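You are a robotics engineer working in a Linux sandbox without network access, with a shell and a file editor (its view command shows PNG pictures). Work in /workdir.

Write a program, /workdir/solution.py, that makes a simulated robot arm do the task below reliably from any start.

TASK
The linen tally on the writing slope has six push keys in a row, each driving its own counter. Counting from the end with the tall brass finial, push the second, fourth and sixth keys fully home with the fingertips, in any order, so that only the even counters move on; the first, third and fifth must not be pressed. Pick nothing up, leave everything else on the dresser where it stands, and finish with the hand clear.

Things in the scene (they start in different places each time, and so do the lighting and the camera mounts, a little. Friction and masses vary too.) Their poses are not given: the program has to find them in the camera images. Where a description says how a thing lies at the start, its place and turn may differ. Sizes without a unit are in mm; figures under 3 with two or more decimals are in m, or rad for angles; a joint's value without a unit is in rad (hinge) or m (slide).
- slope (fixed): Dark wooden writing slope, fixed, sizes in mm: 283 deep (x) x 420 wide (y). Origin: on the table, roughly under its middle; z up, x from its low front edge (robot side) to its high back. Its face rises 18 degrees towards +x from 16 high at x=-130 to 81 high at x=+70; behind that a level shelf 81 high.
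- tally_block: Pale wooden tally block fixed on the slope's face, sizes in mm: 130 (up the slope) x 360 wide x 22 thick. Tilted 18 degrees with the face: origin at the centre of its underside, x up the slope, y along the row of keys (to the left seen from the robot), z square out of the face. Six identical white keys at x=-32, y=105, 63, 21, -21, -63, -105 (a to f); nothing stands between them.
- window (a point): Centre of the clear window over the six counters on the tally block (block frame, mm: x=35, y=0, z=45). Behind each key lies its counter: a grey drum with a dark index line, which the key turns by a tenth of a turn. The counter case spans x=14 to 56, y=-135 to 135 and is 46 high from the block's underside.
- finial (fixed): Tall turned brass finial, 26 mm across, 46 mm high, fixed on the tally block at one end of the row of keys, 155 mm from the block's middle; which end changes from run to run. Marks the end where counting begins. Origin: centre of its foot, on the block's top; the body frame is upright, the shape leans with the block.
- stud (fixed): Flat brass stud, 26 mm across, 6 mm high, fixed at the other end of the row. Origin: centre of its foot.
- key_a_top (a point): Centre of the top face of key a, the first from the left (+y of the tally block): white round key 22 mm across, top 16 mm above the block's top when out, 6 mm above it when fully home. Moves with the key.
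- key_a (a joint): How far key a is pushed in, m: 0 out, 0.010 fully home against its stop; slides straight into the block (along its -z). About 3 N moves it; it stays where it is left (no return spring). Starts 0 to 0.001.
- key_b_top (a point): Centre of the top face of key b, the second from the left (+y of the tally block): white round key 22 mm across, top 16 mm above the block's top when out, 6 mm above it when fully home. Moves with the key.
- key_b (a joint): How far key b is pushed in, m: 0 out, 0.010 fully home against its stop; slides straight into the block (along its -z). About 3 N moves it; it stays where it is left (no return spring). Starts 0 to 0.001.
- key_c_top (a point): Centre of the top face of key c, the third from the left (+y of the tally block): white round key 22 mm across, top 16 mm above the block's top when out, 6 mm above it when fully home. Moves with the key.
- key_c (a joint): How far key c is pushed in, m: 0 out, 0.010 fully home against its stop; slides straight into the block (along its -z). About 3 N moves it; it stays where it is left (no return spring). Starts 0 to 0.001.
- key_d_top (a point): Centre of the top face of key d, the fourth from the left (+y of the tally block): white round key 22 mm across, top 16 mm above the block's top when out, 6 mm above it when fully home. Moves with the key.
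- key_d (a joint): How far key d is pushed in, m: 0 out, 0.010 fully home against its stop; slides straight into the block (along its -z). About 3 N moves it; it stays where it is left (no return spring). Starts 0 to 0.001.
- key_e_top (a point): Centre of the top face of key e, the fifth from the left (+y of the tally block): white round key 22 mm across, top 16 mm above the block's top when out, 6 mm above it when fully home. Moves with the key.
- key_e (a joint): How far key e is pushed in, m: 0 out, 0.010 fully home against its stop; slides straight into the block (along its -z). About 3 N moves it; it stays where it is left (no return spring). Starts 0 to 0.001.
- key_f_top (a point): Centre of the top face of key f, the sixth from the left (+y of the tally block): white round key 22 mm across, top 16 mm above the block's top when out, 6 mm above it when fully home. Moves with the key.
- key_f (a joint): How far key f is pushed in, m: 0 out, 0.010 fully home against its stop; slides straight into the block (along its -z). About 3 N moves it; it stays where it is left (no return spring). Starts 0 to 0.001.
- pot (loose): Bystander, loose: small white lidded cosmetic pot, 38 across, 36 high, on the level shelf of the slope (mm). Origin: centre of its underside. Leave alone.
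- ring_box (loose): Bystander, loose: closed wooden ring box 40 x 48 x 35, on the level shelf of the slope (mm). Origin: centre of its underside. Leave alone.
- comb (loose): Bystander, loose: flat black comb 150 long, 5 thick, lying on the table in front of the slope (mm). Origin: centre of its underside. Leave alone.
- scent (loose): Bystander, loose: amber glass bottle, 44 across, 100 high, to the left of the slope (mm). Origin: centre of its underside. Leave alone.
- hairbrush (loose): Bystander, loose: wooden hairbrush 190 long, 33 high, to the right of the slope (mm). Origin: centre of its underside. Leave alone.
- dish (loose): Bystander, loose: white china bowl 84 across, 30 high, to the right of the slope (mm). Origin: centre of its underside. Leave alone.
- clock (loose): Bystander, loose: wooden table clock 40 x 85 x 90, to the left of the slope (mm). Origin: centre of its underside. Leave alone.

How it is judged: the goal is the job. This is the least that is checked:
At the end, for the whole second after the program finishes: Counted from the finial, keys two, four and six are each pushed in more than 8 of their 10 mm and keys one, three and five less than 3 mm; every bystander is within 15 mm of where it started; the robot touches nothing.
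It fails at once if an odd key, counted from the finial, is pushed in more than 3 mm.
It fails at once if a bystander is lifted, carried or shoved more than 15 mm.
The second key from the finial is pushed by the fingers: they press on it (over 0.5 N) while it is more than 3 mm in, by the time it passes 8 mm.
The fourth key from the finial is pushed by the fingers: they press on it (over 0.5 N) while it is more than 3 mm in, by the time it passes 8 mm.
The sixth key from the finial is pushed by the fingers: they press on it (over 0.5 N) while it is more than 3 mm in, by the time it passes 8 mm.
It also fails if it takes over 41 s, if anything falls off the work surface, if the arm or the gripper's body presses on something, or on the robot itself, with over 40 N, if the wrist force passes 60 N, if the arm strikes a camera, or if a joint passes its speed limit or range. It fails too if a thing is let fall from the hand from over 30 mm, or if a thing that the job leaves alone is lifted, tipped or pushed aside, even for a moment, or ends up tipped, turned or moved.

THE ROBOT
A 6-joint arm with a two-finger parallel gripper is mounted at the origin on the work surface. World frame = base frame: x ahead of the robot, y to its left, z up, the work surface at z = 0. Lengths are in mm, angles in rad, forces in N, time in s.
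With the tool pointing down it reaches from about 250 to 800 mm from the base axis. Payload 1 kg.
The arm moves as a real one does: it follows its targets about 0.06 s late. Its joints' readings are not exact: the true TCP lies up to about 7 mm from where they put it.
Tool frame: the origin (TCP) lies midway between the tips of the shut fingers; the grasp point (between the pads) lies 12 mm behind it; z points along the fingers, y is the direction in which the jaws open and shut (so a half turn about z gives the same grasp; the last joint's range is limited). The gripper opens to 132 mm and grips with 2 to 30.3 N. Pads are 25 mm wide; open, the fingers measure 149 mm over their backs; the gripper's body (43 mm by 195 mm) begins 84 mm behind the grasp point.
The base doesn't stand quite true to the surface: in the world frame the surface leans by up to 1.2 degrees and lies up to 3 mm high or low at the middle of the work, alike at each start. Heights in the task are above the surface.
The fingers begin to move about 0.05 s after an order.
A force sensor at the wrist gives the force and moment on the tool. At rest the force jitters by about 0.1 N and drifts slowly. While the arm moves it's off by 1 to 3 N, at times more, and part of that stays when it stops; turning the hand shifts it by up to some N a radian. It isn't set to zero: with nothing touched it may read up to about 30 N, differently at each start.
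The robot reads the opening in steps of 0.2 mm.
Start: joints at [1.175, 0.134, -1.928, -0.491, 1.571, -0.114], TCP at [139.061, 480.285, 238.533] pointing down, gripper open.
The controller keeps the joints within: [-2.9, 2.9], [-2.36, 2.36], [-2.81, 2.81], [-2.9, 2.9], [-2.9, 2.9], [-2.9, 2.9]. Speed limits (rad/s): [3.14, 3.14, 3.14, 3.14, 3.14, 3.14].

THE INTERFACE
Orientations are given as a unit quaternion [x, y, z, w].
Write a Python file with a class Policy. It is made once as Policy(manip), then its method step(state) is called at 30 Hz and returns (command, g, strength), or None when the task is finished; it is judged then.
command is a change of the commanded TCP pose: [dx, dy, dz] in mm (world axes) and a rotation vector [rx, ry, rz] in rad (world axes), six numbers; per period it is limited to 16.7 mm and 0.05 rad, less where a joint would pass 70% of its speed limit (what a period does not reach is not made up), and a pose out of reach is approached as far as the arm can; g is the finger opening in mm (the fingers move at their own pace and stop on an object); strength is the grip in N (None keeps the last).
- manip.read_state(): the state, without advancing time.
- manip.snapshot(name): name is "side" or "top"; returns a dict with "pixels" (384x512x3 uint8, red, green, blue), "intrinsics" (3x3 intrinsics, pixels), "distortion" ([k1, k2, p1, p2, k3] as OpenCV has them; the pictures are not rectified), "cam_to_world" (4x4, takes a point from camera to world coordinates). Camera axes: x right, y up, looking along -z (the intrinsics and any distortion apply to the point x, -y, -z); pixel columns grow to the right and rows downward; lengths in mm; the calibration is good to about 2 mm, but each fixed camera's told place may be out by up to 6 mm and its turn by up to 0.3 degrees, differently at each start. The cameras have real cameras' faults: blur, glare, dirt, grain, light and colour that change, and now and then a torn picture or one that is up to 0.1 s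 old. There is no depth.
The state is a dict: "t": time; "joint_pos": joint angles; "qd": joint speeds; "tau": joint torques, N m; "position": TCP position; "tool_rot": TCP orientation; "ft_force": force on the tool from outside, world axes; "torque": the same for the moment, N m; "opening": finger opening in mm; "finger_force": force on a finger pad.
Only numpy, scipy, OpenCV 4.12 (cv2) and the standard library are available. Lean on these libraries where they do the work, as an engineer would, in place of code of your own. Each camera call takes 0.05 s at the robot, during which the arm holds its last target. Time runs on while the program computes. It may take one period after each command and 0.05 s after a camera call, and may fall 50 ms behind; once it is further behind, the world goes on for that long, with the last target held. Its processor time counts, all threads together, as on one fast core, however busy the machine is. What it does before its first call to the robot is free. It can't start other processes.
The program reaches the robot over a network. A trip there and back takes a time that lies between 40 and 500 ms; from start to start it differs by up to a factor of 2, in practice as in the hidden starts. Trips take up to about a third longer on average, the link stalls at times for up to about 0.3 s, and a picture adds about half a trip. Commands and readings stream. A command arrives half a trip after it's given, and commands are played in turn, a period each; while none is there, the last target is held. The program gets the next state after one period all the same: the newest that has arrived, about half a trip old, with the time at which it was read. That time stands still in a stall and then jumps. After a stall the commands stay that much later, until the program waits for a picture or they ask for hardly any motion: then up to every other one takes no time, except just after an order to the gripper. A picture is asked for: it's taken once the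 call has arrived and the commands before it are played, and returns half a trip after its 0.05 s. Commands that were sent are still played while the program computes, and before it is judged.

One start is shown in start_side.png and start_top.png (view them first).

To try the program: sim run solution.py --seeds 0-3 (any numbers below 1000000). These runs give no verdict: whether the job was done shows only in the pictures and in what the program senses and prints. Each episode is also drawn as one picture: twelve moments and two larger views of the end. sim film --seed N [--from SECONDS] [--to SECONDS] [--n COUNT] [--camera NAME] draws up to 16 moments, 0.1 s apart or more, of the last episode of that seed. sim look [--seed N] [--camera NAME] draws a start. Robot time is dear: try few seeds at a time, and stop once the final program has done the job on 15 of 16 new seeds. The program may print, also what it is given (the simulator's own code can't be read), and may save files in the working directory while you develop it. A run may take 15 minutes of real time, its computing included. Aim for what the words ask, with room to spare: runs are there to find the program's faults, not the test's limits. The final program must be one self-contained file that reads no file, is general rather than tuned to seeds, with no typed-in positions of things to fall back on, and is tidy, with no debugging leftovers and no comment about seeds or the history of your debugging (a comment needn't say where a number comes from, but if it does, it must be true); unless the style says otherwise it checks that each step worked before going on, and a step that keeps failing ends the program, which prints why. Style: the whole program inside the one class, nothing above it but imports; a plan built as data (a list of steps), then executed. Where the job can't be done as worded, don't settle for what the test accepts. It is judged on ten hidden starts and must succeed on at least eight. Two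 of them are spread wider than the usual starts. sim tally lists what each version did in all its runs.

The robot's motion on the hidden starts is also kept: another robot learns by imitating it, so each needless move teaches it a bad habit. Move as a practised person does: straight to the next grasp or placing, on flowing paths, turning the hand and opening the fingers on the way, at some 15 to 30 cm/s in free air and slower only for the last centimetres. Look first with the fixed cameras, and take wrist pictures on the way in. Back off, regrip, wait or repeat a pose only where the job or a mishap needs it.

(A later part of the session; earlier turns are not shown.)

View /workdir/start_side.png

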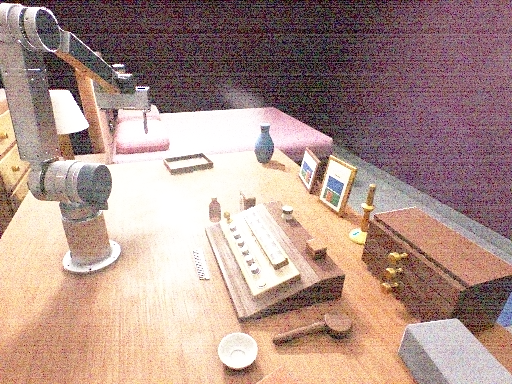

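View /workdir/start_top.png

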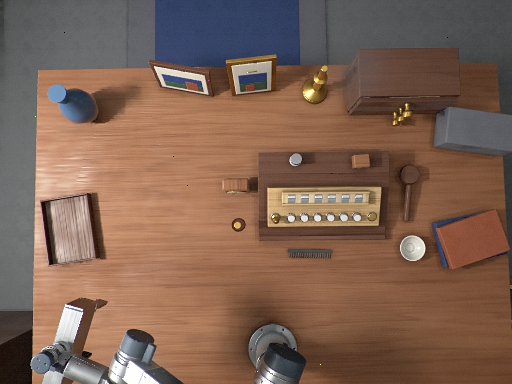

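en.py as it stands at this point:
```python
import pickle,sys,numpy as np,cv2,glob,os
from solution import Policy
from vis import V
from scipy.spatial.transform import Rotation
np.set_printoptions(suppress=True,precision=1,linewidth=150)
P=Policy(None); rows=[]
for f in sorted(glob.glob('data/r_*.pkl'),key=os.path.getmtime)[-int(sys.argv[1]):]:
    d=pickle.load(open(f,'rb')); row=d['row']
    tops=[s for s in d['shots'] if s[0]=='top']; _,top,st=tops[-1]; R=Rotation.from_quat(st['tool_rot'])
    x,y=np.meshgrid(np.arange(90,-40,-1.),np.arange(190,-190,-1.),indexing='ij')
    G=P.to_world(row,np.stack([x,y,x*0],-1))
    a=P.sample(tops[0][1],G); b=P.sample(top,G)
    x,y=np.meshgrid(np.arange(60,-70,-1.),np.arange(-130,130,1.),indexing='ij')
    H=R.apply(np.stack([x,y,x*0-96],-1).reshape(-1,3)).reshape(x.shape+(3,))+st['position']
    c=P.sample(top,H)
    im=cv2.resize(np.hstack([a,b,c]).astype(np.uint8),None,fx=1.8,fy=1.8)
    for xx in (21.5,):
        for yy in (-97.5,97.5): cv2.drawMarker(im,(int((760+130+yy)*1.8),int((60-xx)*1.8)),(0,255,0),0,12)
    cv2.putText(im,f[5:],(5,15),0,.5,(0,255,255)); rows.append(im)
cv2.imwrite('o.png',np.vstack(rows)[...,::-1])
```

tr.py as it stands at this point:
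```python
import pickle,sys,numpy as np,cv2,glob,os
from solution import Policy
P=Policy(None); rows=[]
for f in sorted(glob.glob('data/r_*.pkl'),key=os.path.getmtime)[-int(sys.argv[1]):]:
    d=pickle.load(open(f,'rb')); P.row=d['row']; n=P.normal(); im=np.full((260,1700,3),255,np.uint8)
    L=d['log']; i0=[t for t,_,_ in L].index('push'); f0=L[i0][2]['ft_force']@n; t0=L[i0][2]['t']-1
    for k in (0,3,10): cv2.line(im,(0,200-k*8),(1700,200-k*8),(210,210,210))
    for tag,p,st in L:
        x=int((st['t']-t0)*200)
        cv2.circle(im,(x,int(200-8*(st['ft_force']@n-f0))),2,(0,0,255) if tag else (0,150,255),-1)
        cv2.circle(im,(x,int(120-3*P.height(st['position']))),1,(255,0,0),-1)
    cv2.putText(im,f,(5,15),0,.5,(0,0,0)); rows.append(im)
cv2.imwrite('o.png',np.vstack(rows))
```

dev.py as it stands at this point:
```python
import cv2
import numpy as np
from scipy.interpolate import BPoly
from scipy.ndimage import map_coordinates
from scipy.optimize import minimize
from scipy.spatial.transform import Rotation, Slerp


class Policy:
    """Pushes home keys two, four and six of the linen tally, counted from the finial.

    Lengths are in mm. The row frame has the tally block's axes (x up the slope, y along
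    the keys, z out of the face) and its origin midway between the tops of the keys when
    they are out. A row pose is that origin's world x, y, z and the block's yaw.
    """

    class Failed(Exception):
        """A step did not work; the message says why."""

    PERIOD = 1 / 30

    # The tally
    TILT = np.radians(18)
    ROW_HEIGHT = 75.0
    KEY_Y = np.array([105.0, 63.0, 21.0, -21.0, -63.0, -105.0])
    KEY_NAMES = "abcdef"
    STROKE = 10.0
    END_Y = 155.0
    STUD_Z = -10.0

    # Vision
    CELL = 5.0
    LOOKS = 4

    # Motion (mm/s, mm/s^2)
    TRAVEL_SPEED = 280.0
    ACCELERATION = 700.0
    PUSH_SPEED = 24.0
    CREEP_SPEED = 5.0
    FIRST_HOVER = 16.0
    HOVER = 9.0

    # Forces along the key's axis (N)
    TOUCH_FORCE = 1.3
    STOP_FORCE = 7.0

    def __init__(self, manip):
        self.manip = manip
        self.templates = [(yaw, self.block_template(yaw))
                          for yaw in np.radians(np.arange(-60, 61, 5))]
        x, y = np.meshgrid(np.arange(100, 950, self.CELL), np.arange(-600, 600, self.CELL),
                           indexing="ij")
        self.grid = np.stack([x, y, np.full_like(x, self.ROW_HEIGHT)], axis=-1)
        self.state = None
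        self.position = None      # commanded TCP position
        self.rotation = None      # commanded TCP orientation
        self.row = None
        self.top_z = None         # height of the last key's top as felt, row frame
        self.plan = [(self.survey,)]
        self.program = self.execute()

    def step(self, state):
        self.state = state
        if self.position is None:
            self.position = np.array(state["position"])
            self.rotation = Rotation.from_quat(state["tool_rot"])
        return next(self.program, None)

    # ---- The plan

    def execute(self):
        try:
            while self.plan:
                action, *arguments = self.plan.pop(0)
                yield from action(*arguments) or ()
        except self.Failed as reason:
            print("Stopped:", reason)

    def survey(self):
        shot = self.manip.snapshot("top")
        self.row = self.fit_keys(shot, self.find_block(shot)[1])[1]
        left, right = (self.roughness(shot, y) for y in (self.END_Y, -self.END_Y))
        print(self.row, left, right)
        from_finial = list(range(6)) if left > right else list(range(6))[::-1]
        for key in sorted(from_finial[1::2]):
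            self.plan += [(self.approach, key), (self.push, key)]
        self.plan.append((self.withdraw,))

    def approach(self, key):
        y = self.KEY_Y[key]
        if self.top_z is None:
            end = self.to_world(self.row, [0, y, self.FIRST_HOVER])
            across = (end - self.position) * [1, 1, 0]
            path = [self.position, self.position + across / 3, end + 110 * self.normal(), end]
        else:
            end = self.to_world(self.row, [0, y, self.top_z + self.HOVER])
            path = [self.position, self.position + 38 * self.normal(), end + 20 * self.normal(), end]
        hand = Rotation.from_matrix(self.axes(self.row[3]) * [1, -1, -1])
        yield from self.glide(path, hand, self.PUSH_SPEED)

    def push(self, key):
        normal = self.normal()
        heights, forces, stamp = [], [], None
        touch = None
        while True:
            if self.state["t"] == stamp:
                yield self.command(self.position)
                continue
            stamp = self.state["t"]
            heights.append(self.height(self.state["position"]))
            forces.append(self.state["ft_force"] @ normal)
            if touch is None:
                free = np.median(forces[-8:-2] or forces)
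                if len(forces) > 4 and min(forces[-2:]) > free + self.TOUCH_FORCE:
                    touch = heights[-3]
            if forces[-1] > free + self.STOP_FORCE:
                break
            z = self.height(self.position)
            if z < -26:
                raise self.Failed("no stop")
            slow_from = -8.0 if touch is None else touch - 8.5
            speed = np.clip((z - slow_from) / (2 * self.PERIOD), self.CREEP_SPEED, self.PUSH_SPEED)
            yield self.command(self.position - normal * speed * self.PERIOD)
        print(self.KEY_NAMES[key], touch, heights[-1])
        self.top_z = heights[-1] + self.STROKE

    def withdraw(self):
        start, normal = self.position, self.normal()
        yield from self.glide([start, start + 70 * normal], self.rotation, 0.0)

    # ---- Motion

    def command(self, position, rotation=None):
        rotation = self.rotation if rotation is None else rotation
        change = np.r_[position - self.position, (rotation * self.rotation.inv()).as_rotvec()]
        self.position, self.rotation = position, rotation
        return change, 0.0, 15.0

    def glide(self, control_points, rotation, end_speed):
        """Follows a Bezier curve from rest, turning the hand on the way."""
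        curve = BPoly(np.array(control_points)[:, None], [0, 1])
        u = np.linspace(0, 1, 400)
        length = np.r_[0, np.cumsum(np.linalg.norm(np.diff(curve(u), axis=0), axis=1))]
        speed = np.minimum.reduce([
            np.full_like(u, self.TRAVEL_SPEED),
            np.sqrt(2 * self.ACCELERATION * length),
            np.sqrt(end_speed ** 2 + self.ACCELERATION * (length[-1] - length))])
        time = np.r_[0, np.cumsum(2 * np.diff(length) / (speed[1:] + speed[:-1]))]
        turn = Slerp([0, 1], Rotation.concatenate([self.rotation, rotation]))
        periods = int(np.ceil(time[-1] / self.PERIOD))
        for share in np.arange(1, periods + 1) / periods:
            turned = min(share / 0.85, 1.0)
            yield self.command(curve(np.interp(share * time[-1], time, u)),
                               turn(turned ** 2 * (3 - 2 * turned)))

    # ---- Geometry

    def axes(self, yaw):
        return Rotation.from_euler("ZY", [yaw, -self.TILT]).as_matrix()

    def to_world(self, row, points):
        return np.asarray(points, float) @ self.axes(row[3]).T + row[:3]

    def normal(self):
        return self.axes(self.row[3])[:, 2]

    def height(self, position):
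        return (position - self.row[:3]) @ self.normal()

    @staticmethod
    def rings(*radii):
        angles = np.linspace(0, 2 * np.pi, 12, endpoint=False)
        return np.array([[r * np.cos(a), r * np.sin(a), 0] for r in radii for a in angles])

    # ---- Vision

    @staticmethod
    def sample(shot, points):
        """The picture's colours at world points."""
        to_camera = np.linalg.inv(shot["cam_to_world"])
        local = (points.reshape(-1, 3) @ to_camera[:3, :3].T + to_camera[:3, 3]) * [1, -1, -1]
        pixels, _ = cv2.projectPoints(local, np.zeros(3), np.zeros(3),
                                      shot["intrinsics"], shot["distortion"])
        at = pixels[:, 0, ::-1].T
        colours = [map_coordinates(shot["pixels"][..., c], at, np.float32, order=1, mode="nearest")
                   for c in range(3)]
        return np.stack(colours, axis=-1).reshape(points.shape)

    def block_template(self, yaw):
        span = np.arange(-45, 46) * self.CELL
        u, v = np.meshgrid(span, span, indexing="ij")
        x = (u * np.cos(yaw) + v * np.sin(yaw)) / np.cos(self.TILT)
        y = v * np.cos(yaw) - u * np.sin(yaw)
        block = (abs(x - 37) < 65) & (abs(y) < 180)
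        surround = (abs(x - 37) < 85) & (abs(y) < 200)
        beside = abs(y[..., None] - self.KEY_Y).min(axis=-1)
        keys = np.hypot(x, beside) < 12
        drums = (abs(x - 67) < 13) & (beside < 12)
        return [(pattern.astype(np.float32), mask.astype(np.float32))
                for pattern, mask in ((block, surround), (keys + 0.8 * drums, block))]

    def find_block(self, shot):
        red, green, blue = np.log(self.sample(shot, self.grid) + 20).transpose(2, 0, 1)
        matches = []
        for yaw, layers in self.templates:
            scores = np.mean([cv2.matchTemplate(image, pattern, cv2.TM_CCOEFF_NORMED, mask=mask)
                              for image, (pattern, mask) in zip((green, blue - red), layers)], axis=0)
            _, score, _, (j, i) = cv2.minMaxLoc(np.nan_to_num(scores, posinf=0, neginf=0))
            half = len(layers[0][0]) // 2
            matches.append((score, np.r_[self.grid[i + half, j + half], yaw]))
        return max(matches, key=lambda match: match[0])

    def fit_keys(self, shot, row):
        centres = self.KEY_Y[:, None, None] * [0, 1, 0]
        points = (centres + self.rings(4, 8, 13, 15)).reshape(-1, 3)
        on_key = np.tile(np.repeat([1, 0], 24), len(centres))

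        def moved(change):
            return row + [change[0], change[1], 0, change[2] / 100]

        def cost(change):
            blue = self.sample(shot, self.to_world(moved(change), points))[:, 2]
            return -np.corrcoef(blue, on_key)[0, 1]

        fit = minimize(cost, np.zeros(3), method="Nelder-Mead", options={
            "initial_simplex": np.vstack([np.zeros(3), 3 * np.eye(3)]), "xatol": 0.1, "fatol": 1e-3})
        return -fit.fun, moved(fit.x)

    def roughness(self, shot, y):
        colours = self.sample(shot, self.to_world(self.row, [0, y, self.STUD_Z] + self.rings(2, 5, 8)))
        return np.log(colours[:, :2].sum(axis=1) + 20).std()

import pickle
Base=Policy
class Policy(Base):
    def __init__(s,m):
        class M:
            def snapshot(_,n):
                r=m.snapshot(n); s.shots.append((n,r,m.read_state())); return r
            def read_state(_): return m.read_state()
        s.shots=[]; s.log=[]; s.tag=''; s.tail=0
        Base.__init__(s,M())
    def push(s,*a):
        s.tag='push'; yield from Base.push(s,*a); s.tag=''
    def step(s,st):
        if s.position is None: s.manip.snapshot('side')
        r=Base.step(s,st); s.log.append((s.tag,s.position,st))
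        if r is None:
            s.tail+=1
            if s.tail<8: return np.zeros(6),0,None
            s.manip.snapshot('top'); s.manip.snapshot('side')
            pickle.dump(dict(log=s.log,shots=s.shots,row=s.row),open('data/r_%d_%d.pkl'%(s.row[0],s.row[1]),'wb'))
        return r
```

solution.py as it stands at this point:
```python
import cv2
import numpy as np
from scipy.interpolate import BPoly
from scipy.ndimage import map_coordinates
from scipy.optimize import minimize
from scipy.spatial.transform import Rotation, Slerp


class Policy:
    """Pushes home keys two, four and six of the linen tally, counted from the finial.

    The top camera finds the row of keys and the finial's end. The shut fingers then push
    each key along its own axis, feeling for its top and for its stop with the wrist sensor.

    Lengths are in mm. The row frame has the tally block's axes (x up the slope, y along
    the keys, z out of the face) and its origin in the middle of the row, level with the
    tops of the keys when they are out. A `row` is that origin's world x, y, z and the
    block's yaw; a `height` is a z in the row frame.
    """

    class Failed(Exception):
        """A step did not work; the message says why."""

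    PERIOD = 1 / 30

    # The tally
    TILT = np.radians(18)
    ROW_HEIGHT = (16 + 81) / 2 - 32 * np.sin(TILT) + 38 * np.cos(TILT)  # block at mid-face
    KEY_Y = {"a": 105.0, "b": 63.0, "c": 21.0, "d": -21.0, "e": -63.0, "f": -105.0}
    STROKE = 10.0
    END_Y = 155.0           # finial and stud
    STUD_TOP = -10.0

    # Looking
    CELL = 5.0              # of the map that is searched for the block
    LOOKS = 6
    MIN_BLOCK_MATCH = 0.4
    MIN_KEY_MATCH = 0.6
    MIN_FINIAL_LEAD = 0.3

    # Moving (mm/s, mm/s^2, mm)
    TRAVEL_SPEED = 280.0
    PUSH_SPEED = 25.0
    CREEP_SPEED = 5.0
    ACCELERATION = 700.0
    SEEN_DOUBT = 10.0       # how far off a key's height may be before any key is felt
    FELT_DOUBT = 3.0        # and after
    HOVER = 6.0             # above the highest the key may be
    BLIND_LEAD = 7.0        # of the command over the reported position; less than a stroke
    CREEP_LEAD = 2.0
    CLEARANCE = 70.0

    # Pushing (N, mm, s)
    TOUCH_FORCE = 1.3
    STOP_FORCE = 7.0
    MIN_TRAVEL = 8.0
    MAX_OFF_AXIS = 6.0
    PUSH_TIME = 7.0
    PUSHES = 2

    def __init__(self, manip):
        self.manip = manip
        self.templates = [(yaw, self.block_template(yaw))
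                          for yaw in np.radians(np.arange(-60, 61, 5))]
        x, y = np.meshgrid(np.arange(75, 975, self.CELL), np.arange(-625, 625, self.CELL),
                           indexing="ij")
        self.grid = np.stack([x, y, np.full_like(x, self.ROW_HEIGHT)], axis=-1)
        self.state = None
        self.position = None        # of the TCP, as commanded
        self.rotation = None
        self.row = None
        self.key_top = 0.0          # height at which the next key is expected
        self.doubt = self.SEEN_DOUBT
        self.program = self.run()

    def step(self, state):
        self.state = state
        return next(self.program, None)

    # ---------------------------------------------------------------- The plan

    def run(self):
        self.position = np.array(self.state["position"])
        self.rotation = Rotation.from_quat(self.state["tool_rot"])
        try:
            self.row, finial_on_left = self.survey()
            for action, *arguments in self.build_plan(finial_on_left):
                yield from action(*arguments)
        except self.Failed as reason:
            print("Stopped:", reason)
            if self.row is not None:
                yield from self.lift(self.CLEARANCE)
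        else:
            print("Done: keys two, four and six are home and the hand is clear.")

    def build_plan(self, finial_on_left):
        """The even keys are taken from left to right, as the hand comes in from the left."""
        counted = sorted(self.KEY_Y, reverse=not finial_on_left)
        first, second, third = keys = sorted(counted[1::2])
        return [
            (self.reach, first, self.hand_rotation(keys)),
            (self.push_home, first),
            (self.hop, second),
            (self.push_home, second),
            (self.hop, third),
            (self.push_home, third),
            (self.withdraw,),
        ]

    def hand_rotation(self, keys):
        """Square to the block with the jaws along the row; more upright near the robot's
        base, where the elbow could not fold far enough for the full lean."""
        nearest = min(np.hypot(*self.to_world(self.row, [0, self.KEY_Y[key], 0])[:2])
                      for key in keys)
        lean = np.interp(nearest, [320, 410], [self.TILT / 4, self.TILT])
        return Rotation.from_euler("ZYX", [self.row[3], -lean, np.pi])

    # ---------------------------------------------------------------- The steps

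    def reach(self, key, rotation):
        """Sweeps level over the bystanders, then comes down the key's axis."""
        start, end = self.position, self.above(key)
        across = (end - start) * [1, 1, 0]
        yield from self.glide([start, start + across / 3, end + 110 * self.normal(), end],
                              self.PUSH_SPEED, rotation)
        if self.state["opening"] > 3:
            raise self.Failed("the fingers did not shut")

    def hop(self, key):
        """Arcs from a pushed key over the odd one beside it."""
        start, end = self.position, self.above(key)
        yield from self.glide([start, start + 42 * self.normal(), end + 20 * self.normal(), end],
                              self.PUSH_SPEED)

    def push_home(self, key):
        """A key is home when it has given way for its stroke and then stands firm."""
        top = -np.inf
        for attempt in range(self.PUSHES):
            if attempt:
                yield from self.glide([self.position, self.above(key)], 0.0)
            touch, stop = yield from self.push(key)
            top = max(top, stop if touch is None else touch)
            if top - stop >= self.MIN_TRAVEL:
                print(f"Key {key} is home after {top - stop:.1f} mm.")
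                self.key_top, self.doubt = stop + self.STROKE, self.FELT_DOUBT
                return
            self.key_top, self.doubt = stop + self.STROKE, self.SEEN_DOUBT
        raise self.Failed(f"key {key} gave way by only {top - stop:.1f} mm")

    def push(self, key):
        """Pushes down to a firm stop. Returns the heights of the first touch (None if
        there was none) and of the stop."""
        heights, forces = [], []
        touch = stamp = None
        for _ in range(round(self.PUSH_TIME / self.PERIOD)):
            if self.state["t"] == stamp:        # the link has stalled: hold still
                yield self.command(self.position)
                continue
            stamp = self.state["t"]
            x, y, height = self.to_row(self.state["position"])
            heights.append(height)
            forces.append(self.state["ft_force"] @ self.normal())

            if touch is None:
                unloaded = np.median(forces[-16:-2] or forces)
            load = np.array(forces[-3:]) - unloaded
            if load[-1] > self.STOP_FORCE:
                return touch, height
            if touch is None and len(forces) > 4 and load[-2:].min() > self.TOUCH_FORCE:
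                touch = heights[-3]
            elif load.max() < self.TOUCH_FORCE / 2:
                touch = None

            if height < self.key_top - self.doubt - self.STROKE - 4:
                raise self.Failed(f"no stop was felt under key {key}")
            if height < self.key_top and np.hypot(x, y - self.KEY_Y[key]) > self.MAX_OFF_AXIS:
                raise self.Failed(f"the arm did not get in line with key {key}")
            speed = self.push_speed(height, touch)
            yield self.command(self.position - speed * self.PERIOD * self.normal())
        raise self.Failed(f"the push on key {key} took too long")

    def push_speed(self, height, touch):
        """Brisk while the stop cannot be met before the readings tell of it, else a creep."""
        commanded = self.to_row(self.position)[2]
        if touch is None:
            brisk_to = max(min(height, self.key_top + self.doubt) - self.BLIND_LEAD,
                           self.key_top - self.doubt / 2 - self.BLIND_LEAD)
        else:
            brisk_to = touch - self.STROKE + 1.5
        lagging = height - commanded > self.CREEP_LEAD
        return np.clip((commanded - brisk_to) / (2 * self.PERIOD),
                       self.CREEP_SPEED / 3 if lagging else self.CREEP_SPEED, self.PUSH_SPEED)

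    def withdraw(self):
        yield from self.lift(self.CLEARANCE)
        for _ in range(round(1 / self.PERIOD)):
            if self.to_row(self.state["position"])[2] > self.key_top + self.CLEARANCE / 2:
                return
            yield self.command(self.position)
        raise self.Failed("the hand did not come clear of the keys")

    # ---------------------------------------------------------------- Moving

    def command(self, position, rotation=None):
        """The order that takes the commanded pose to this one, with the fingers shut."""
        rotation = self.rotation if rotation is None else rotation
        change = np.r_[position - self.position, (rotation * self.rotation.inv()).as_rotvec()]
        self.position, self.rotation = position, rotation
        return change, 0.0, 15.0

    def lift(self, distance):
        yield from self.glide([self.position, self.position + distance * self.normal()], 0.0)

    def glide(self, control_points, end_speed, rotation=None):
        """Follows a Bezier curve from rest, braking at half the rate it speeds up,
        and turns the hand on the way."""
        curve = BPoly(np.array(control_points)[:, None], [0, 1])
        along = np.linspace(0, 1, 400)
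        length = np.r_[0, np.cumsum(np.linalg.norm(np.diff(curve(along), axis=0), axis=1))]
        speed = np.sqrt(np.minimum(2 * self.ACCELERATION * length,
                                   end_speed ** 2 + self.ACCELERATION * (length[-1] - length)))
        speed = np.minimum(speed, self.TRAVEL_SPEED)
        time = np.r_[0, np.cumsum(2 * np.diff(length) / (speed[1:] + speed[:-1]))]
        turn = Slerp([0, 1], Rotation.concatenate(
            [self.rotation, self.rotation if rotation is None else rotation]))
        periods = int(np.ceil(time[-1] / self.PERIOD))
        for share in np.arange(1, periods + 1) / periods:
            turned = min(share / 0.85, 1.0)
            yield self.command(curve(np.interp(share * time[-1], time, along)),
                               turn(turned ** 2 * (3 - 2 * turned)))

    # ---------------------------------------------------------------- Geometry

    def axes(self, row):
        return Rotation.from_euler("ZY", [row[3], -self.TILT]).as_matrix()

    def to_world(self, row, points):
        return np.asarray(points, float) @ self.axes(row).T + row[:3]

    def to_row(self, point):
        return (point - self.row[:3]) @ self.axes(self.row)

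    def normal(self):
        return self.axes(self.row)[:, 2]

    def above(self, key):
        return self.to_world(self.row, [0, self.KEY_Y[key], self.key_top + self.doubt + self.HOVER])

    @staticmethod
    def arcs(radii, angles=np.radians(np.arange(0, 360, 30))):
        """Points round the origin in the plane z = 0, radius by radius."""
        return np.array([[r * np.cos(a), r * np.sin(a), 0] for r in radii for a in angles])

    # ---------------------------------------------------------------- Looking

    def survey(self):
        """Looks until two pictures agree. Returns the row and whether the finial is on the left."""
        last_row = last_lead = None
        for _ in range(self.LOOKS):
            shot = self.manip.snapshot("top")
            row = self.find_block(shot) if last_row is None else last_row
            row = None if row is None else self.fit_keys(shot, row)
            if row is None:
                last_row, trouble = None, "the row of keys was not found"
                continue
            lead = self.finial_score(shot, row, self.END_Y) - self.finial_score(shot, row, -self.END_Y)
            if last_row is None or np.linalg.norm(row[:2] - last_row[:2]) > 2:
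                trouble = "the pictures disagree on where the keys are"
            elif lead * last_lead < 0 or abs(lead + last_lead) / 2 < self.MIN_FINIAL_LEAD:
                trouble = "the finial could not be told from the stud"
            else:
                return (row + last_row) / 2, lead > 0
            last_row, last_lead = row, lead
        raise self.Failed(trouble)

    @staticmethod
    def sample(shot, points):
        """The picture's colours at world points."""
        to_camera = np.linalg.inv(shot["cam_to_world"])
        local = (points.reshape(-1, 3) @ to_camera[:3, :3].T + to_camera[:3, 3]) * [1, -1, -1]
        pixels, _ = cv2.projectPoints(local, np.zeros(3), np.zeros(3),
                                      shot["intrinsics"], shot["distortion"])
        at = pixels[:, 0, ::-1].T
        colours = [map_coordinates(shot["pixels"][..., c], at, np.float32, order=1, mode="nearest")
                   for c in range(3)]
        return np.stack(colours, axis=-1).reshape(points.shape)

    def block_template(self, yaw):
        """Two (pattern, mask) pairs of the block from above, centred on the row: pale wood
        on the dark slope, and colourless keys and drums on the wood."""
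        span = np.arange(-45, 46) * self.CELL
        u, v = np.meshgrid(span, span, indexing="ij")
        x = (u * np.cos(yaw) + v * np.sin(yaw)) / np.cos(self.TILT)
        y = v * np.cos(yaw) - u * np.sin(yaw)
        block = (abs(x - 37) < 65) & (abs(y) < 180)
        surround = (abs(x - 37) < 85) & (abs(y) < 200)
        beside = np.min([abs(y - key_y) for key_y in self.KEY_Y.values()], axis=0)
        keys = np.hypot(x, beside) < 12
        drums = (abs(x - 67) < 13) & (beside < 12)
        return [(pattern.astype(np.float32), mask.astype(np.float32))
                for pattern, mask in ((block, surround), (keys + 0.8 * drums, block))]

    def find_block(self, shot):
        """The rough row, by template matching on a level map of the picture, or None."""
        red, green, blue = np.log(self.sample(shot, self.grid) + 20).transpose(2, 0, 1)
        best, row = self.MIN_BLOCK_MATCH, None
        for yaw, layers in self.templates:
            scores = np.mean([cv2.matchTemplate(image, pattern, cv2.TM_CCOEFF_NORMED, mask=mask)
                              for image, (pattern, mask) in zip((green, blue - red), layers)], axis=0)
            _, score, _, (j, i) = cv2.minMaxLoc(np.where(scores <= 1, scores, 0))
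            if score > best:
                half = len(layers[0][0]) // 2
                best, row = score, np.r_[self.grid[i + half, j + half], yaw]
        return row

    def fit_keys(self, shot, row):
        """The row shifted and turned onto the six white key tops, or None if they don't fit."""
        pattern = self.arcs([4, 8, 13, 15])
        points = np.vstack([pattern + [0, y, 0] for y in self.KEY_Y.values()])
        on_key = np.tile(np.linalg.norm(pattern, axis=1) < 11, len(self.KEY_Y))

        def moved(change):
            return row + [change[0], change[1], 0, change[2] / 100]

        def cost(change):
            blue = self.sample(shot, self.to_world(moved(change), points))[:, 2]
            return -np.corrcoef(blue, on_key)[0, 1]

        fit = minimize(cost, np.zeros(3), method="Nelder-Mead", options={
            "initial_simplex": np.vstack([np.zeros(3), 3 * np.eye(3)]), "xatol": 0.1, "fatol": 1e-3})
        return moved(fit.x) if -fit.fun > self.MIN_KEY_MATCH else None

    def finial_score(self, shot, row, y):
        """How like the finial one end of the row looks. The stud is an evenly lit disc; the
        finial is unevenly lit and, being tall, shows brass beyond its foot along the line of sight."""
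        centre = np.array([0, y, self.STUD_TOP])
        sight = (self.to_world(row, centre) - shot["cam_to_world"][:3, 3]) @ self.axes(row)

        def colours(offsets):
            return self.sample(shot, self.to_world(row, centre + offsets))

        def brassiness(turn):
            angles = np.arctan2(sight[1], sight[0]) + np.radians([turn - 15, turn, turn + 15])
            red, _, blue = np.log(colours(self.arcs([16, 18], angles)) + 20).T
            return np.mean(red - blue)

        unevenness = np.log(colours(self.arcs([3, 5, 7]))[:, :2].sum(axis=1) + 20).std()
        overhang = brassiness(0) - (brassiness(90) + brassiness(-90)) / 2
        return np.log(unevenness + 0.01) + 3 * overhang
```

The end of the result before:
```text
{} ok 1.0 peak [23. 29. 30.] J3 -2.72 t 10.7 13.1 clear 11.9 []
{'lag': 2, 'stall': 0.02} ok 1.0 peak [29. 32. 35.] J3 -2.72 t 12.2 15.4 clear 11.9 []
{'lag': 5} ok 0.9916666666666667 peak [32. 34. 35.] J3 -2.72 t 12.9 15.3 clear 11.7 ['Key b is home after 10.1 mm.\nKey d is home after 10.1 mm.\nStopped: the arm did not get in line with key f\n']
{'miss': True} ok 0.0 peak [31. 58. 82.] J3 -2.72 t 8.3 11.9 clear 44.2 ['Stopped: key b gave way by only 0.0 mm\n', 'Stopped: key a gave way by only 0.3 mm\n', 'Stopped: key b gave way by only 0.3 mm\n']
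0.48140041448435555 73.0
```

```bash
cd /workdir; python3 - <<'E'
s=open('solution.py').read()
s=s.replace('''            if self.state["t"] == stamp:        # the link has stalled: hold still
                yield self.command(self.position)
                continue
            stamp = self.state["t"]
            x, y, height = self.to_row(self.state["position"])
''','''            x, y, height = self.to_row(self.state["position"])
            in_line = np.hypot(x, y - self.KEY_Y[key]) < self.MAX_OFF_AXIS
            if self.state["t"] == stamp or not in_line:     # a stalled link, or not there yet
                yield self.command(self.position)
                continue
            stamp = self.state["t"]
''')
s=s.replace('''            if height < self.key_top and np.hypot(x, y - self.KEY_Y[key]) > self.MAX_OFF_AXIS:
                raise self.Failed(f"the arm did not get in line with key {key}")
''','')
s=s.replace('''        raise self.Failed(f"the push on key {key} took too long")''','''        raise self.Failed(f"the push on key {key} took too long" if in_line
                          else f"the arm did not get in line with key {key}")''')
s=s.replace("MAX_OFF_AXIS = 6.0","MAX_OFF_AXIS = 9.0")
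open('solution.py','w').write(s)
w=open('wrap.txt').read()
w=w.replace("s.tag='push'; yield from Base.push(s,*a); s.tag=''","s.tag='push'; r=yield from Base.push(s,*a); s.tag=''; return r")
open('wrap.txt','w').write(w)
E
python3 toy.py | cut -c1-200; cat solution.py wrap.txt > dev.py; sim run dev.py --seeds 200-203; python3 en.py 4; cp o.png o2.png; python3 tr.py 4
```

View /workdir/o2.png

View /workdir/o.png

```text
{} ok 1.0 peak [22. 29. 30.] J3 -2.72 t 10.7 13.3 clear 11.9 []
{'lag': 2, 'stall': 0.02} ok 1.0 peak [28. 31. 34.] J3 -2.72 t 12.3 16.4 clear 11.6 []
{'lag': 5} ok 1.0 peak [32. 34. 35.] J3 -2.72 t 13.4 15.4 clear 11.8 []
{'miss': True} ok 0.0 peak [31. 58. 82.] J3 -2.72 t 8.3 11.8 clear 44.2 ['Stopped: key b gave way by only 0.0 mm\n', 'Stopped: key a gave way by only 0.2 mm\n', 'Stopped: key b gave way by only 0.3 mm
0.48140041448435555 73.0
seed 200: ran (11.93 s, 0.31 s of it while the program computed)
  peaks (forces smoothed over 0.04 s; joint_speed as a share of its limit): {'wrist_N': 17.45, 'joint_speed': 0.21}
  printed:
    Key b is home after 9.4 mm.
    Key d is home after 10.4 mm.
    Key f is home after 9.5 mm.
    Done: keys two, four and six are home and the hand is clear.
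seed 201: ran (12.39 s, 0.31 s of it while the program computed)
  peaks (forces smoothed over 0.04 s; joint_speed as a share of its limit): {'wrist_N': 26.11, 'joint_speed': 0.3}
  printed:
    Key b is home after 10.6 mm.
    Key d is home after 9.4 mm.
    Key f is home after 10.4 mm.
    Done: keys two, four and six are home and the hand is clear.
seed 202: ran (12.36 s, 0.31 s of it while the program computed)
  peaks (forces smoothed over 0.04 s; joint_speed as a share of its limit): {'wrist_N': 21.72, 'joint_speed': 0.22}
  printed:
    Key a is home after 10.4 mm.
    Key c is home after 9.6 mm.
    Key e is home after 10.8 mm.
    Done: keys two, four and six are home and the hand is clear.
seed 203: ran (12.9 s, 0.31 s of it while the program computed)
  peaks (forces smoothed over 0.04 s; joint_speed as a share of its limit): {'wrist_N': 24.79, 'joint_speed': 0.24}
  printed:
    Key b is home after 9.5 mm.
    Key d is home after 9.9 mm.
    Key f is home after 10.0 mm.
    Done: keys two, four and six are home and the hand is clear.
seed 200 drawn, picture: /workdir/pics/film_13_200.png
seed 201 drawn, picture: /workdir/pics/film_13_201.png
seed 202 drawn, picture: /workdir/pics/film_13_202.png
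seed 203 drawn, picture: /workdir/pics/film_13_203.png
4 run
Traceback (most recent call last):
  File "/workdir/tr.py", line 11, in <module>
    cv2.circle(im,(x,int(120-3*P.height(st['position']))),1,(255,0,0),-1)
                               ^^^^^^^^
AttributeError: 'Policy' object has no attribute 'height'
```

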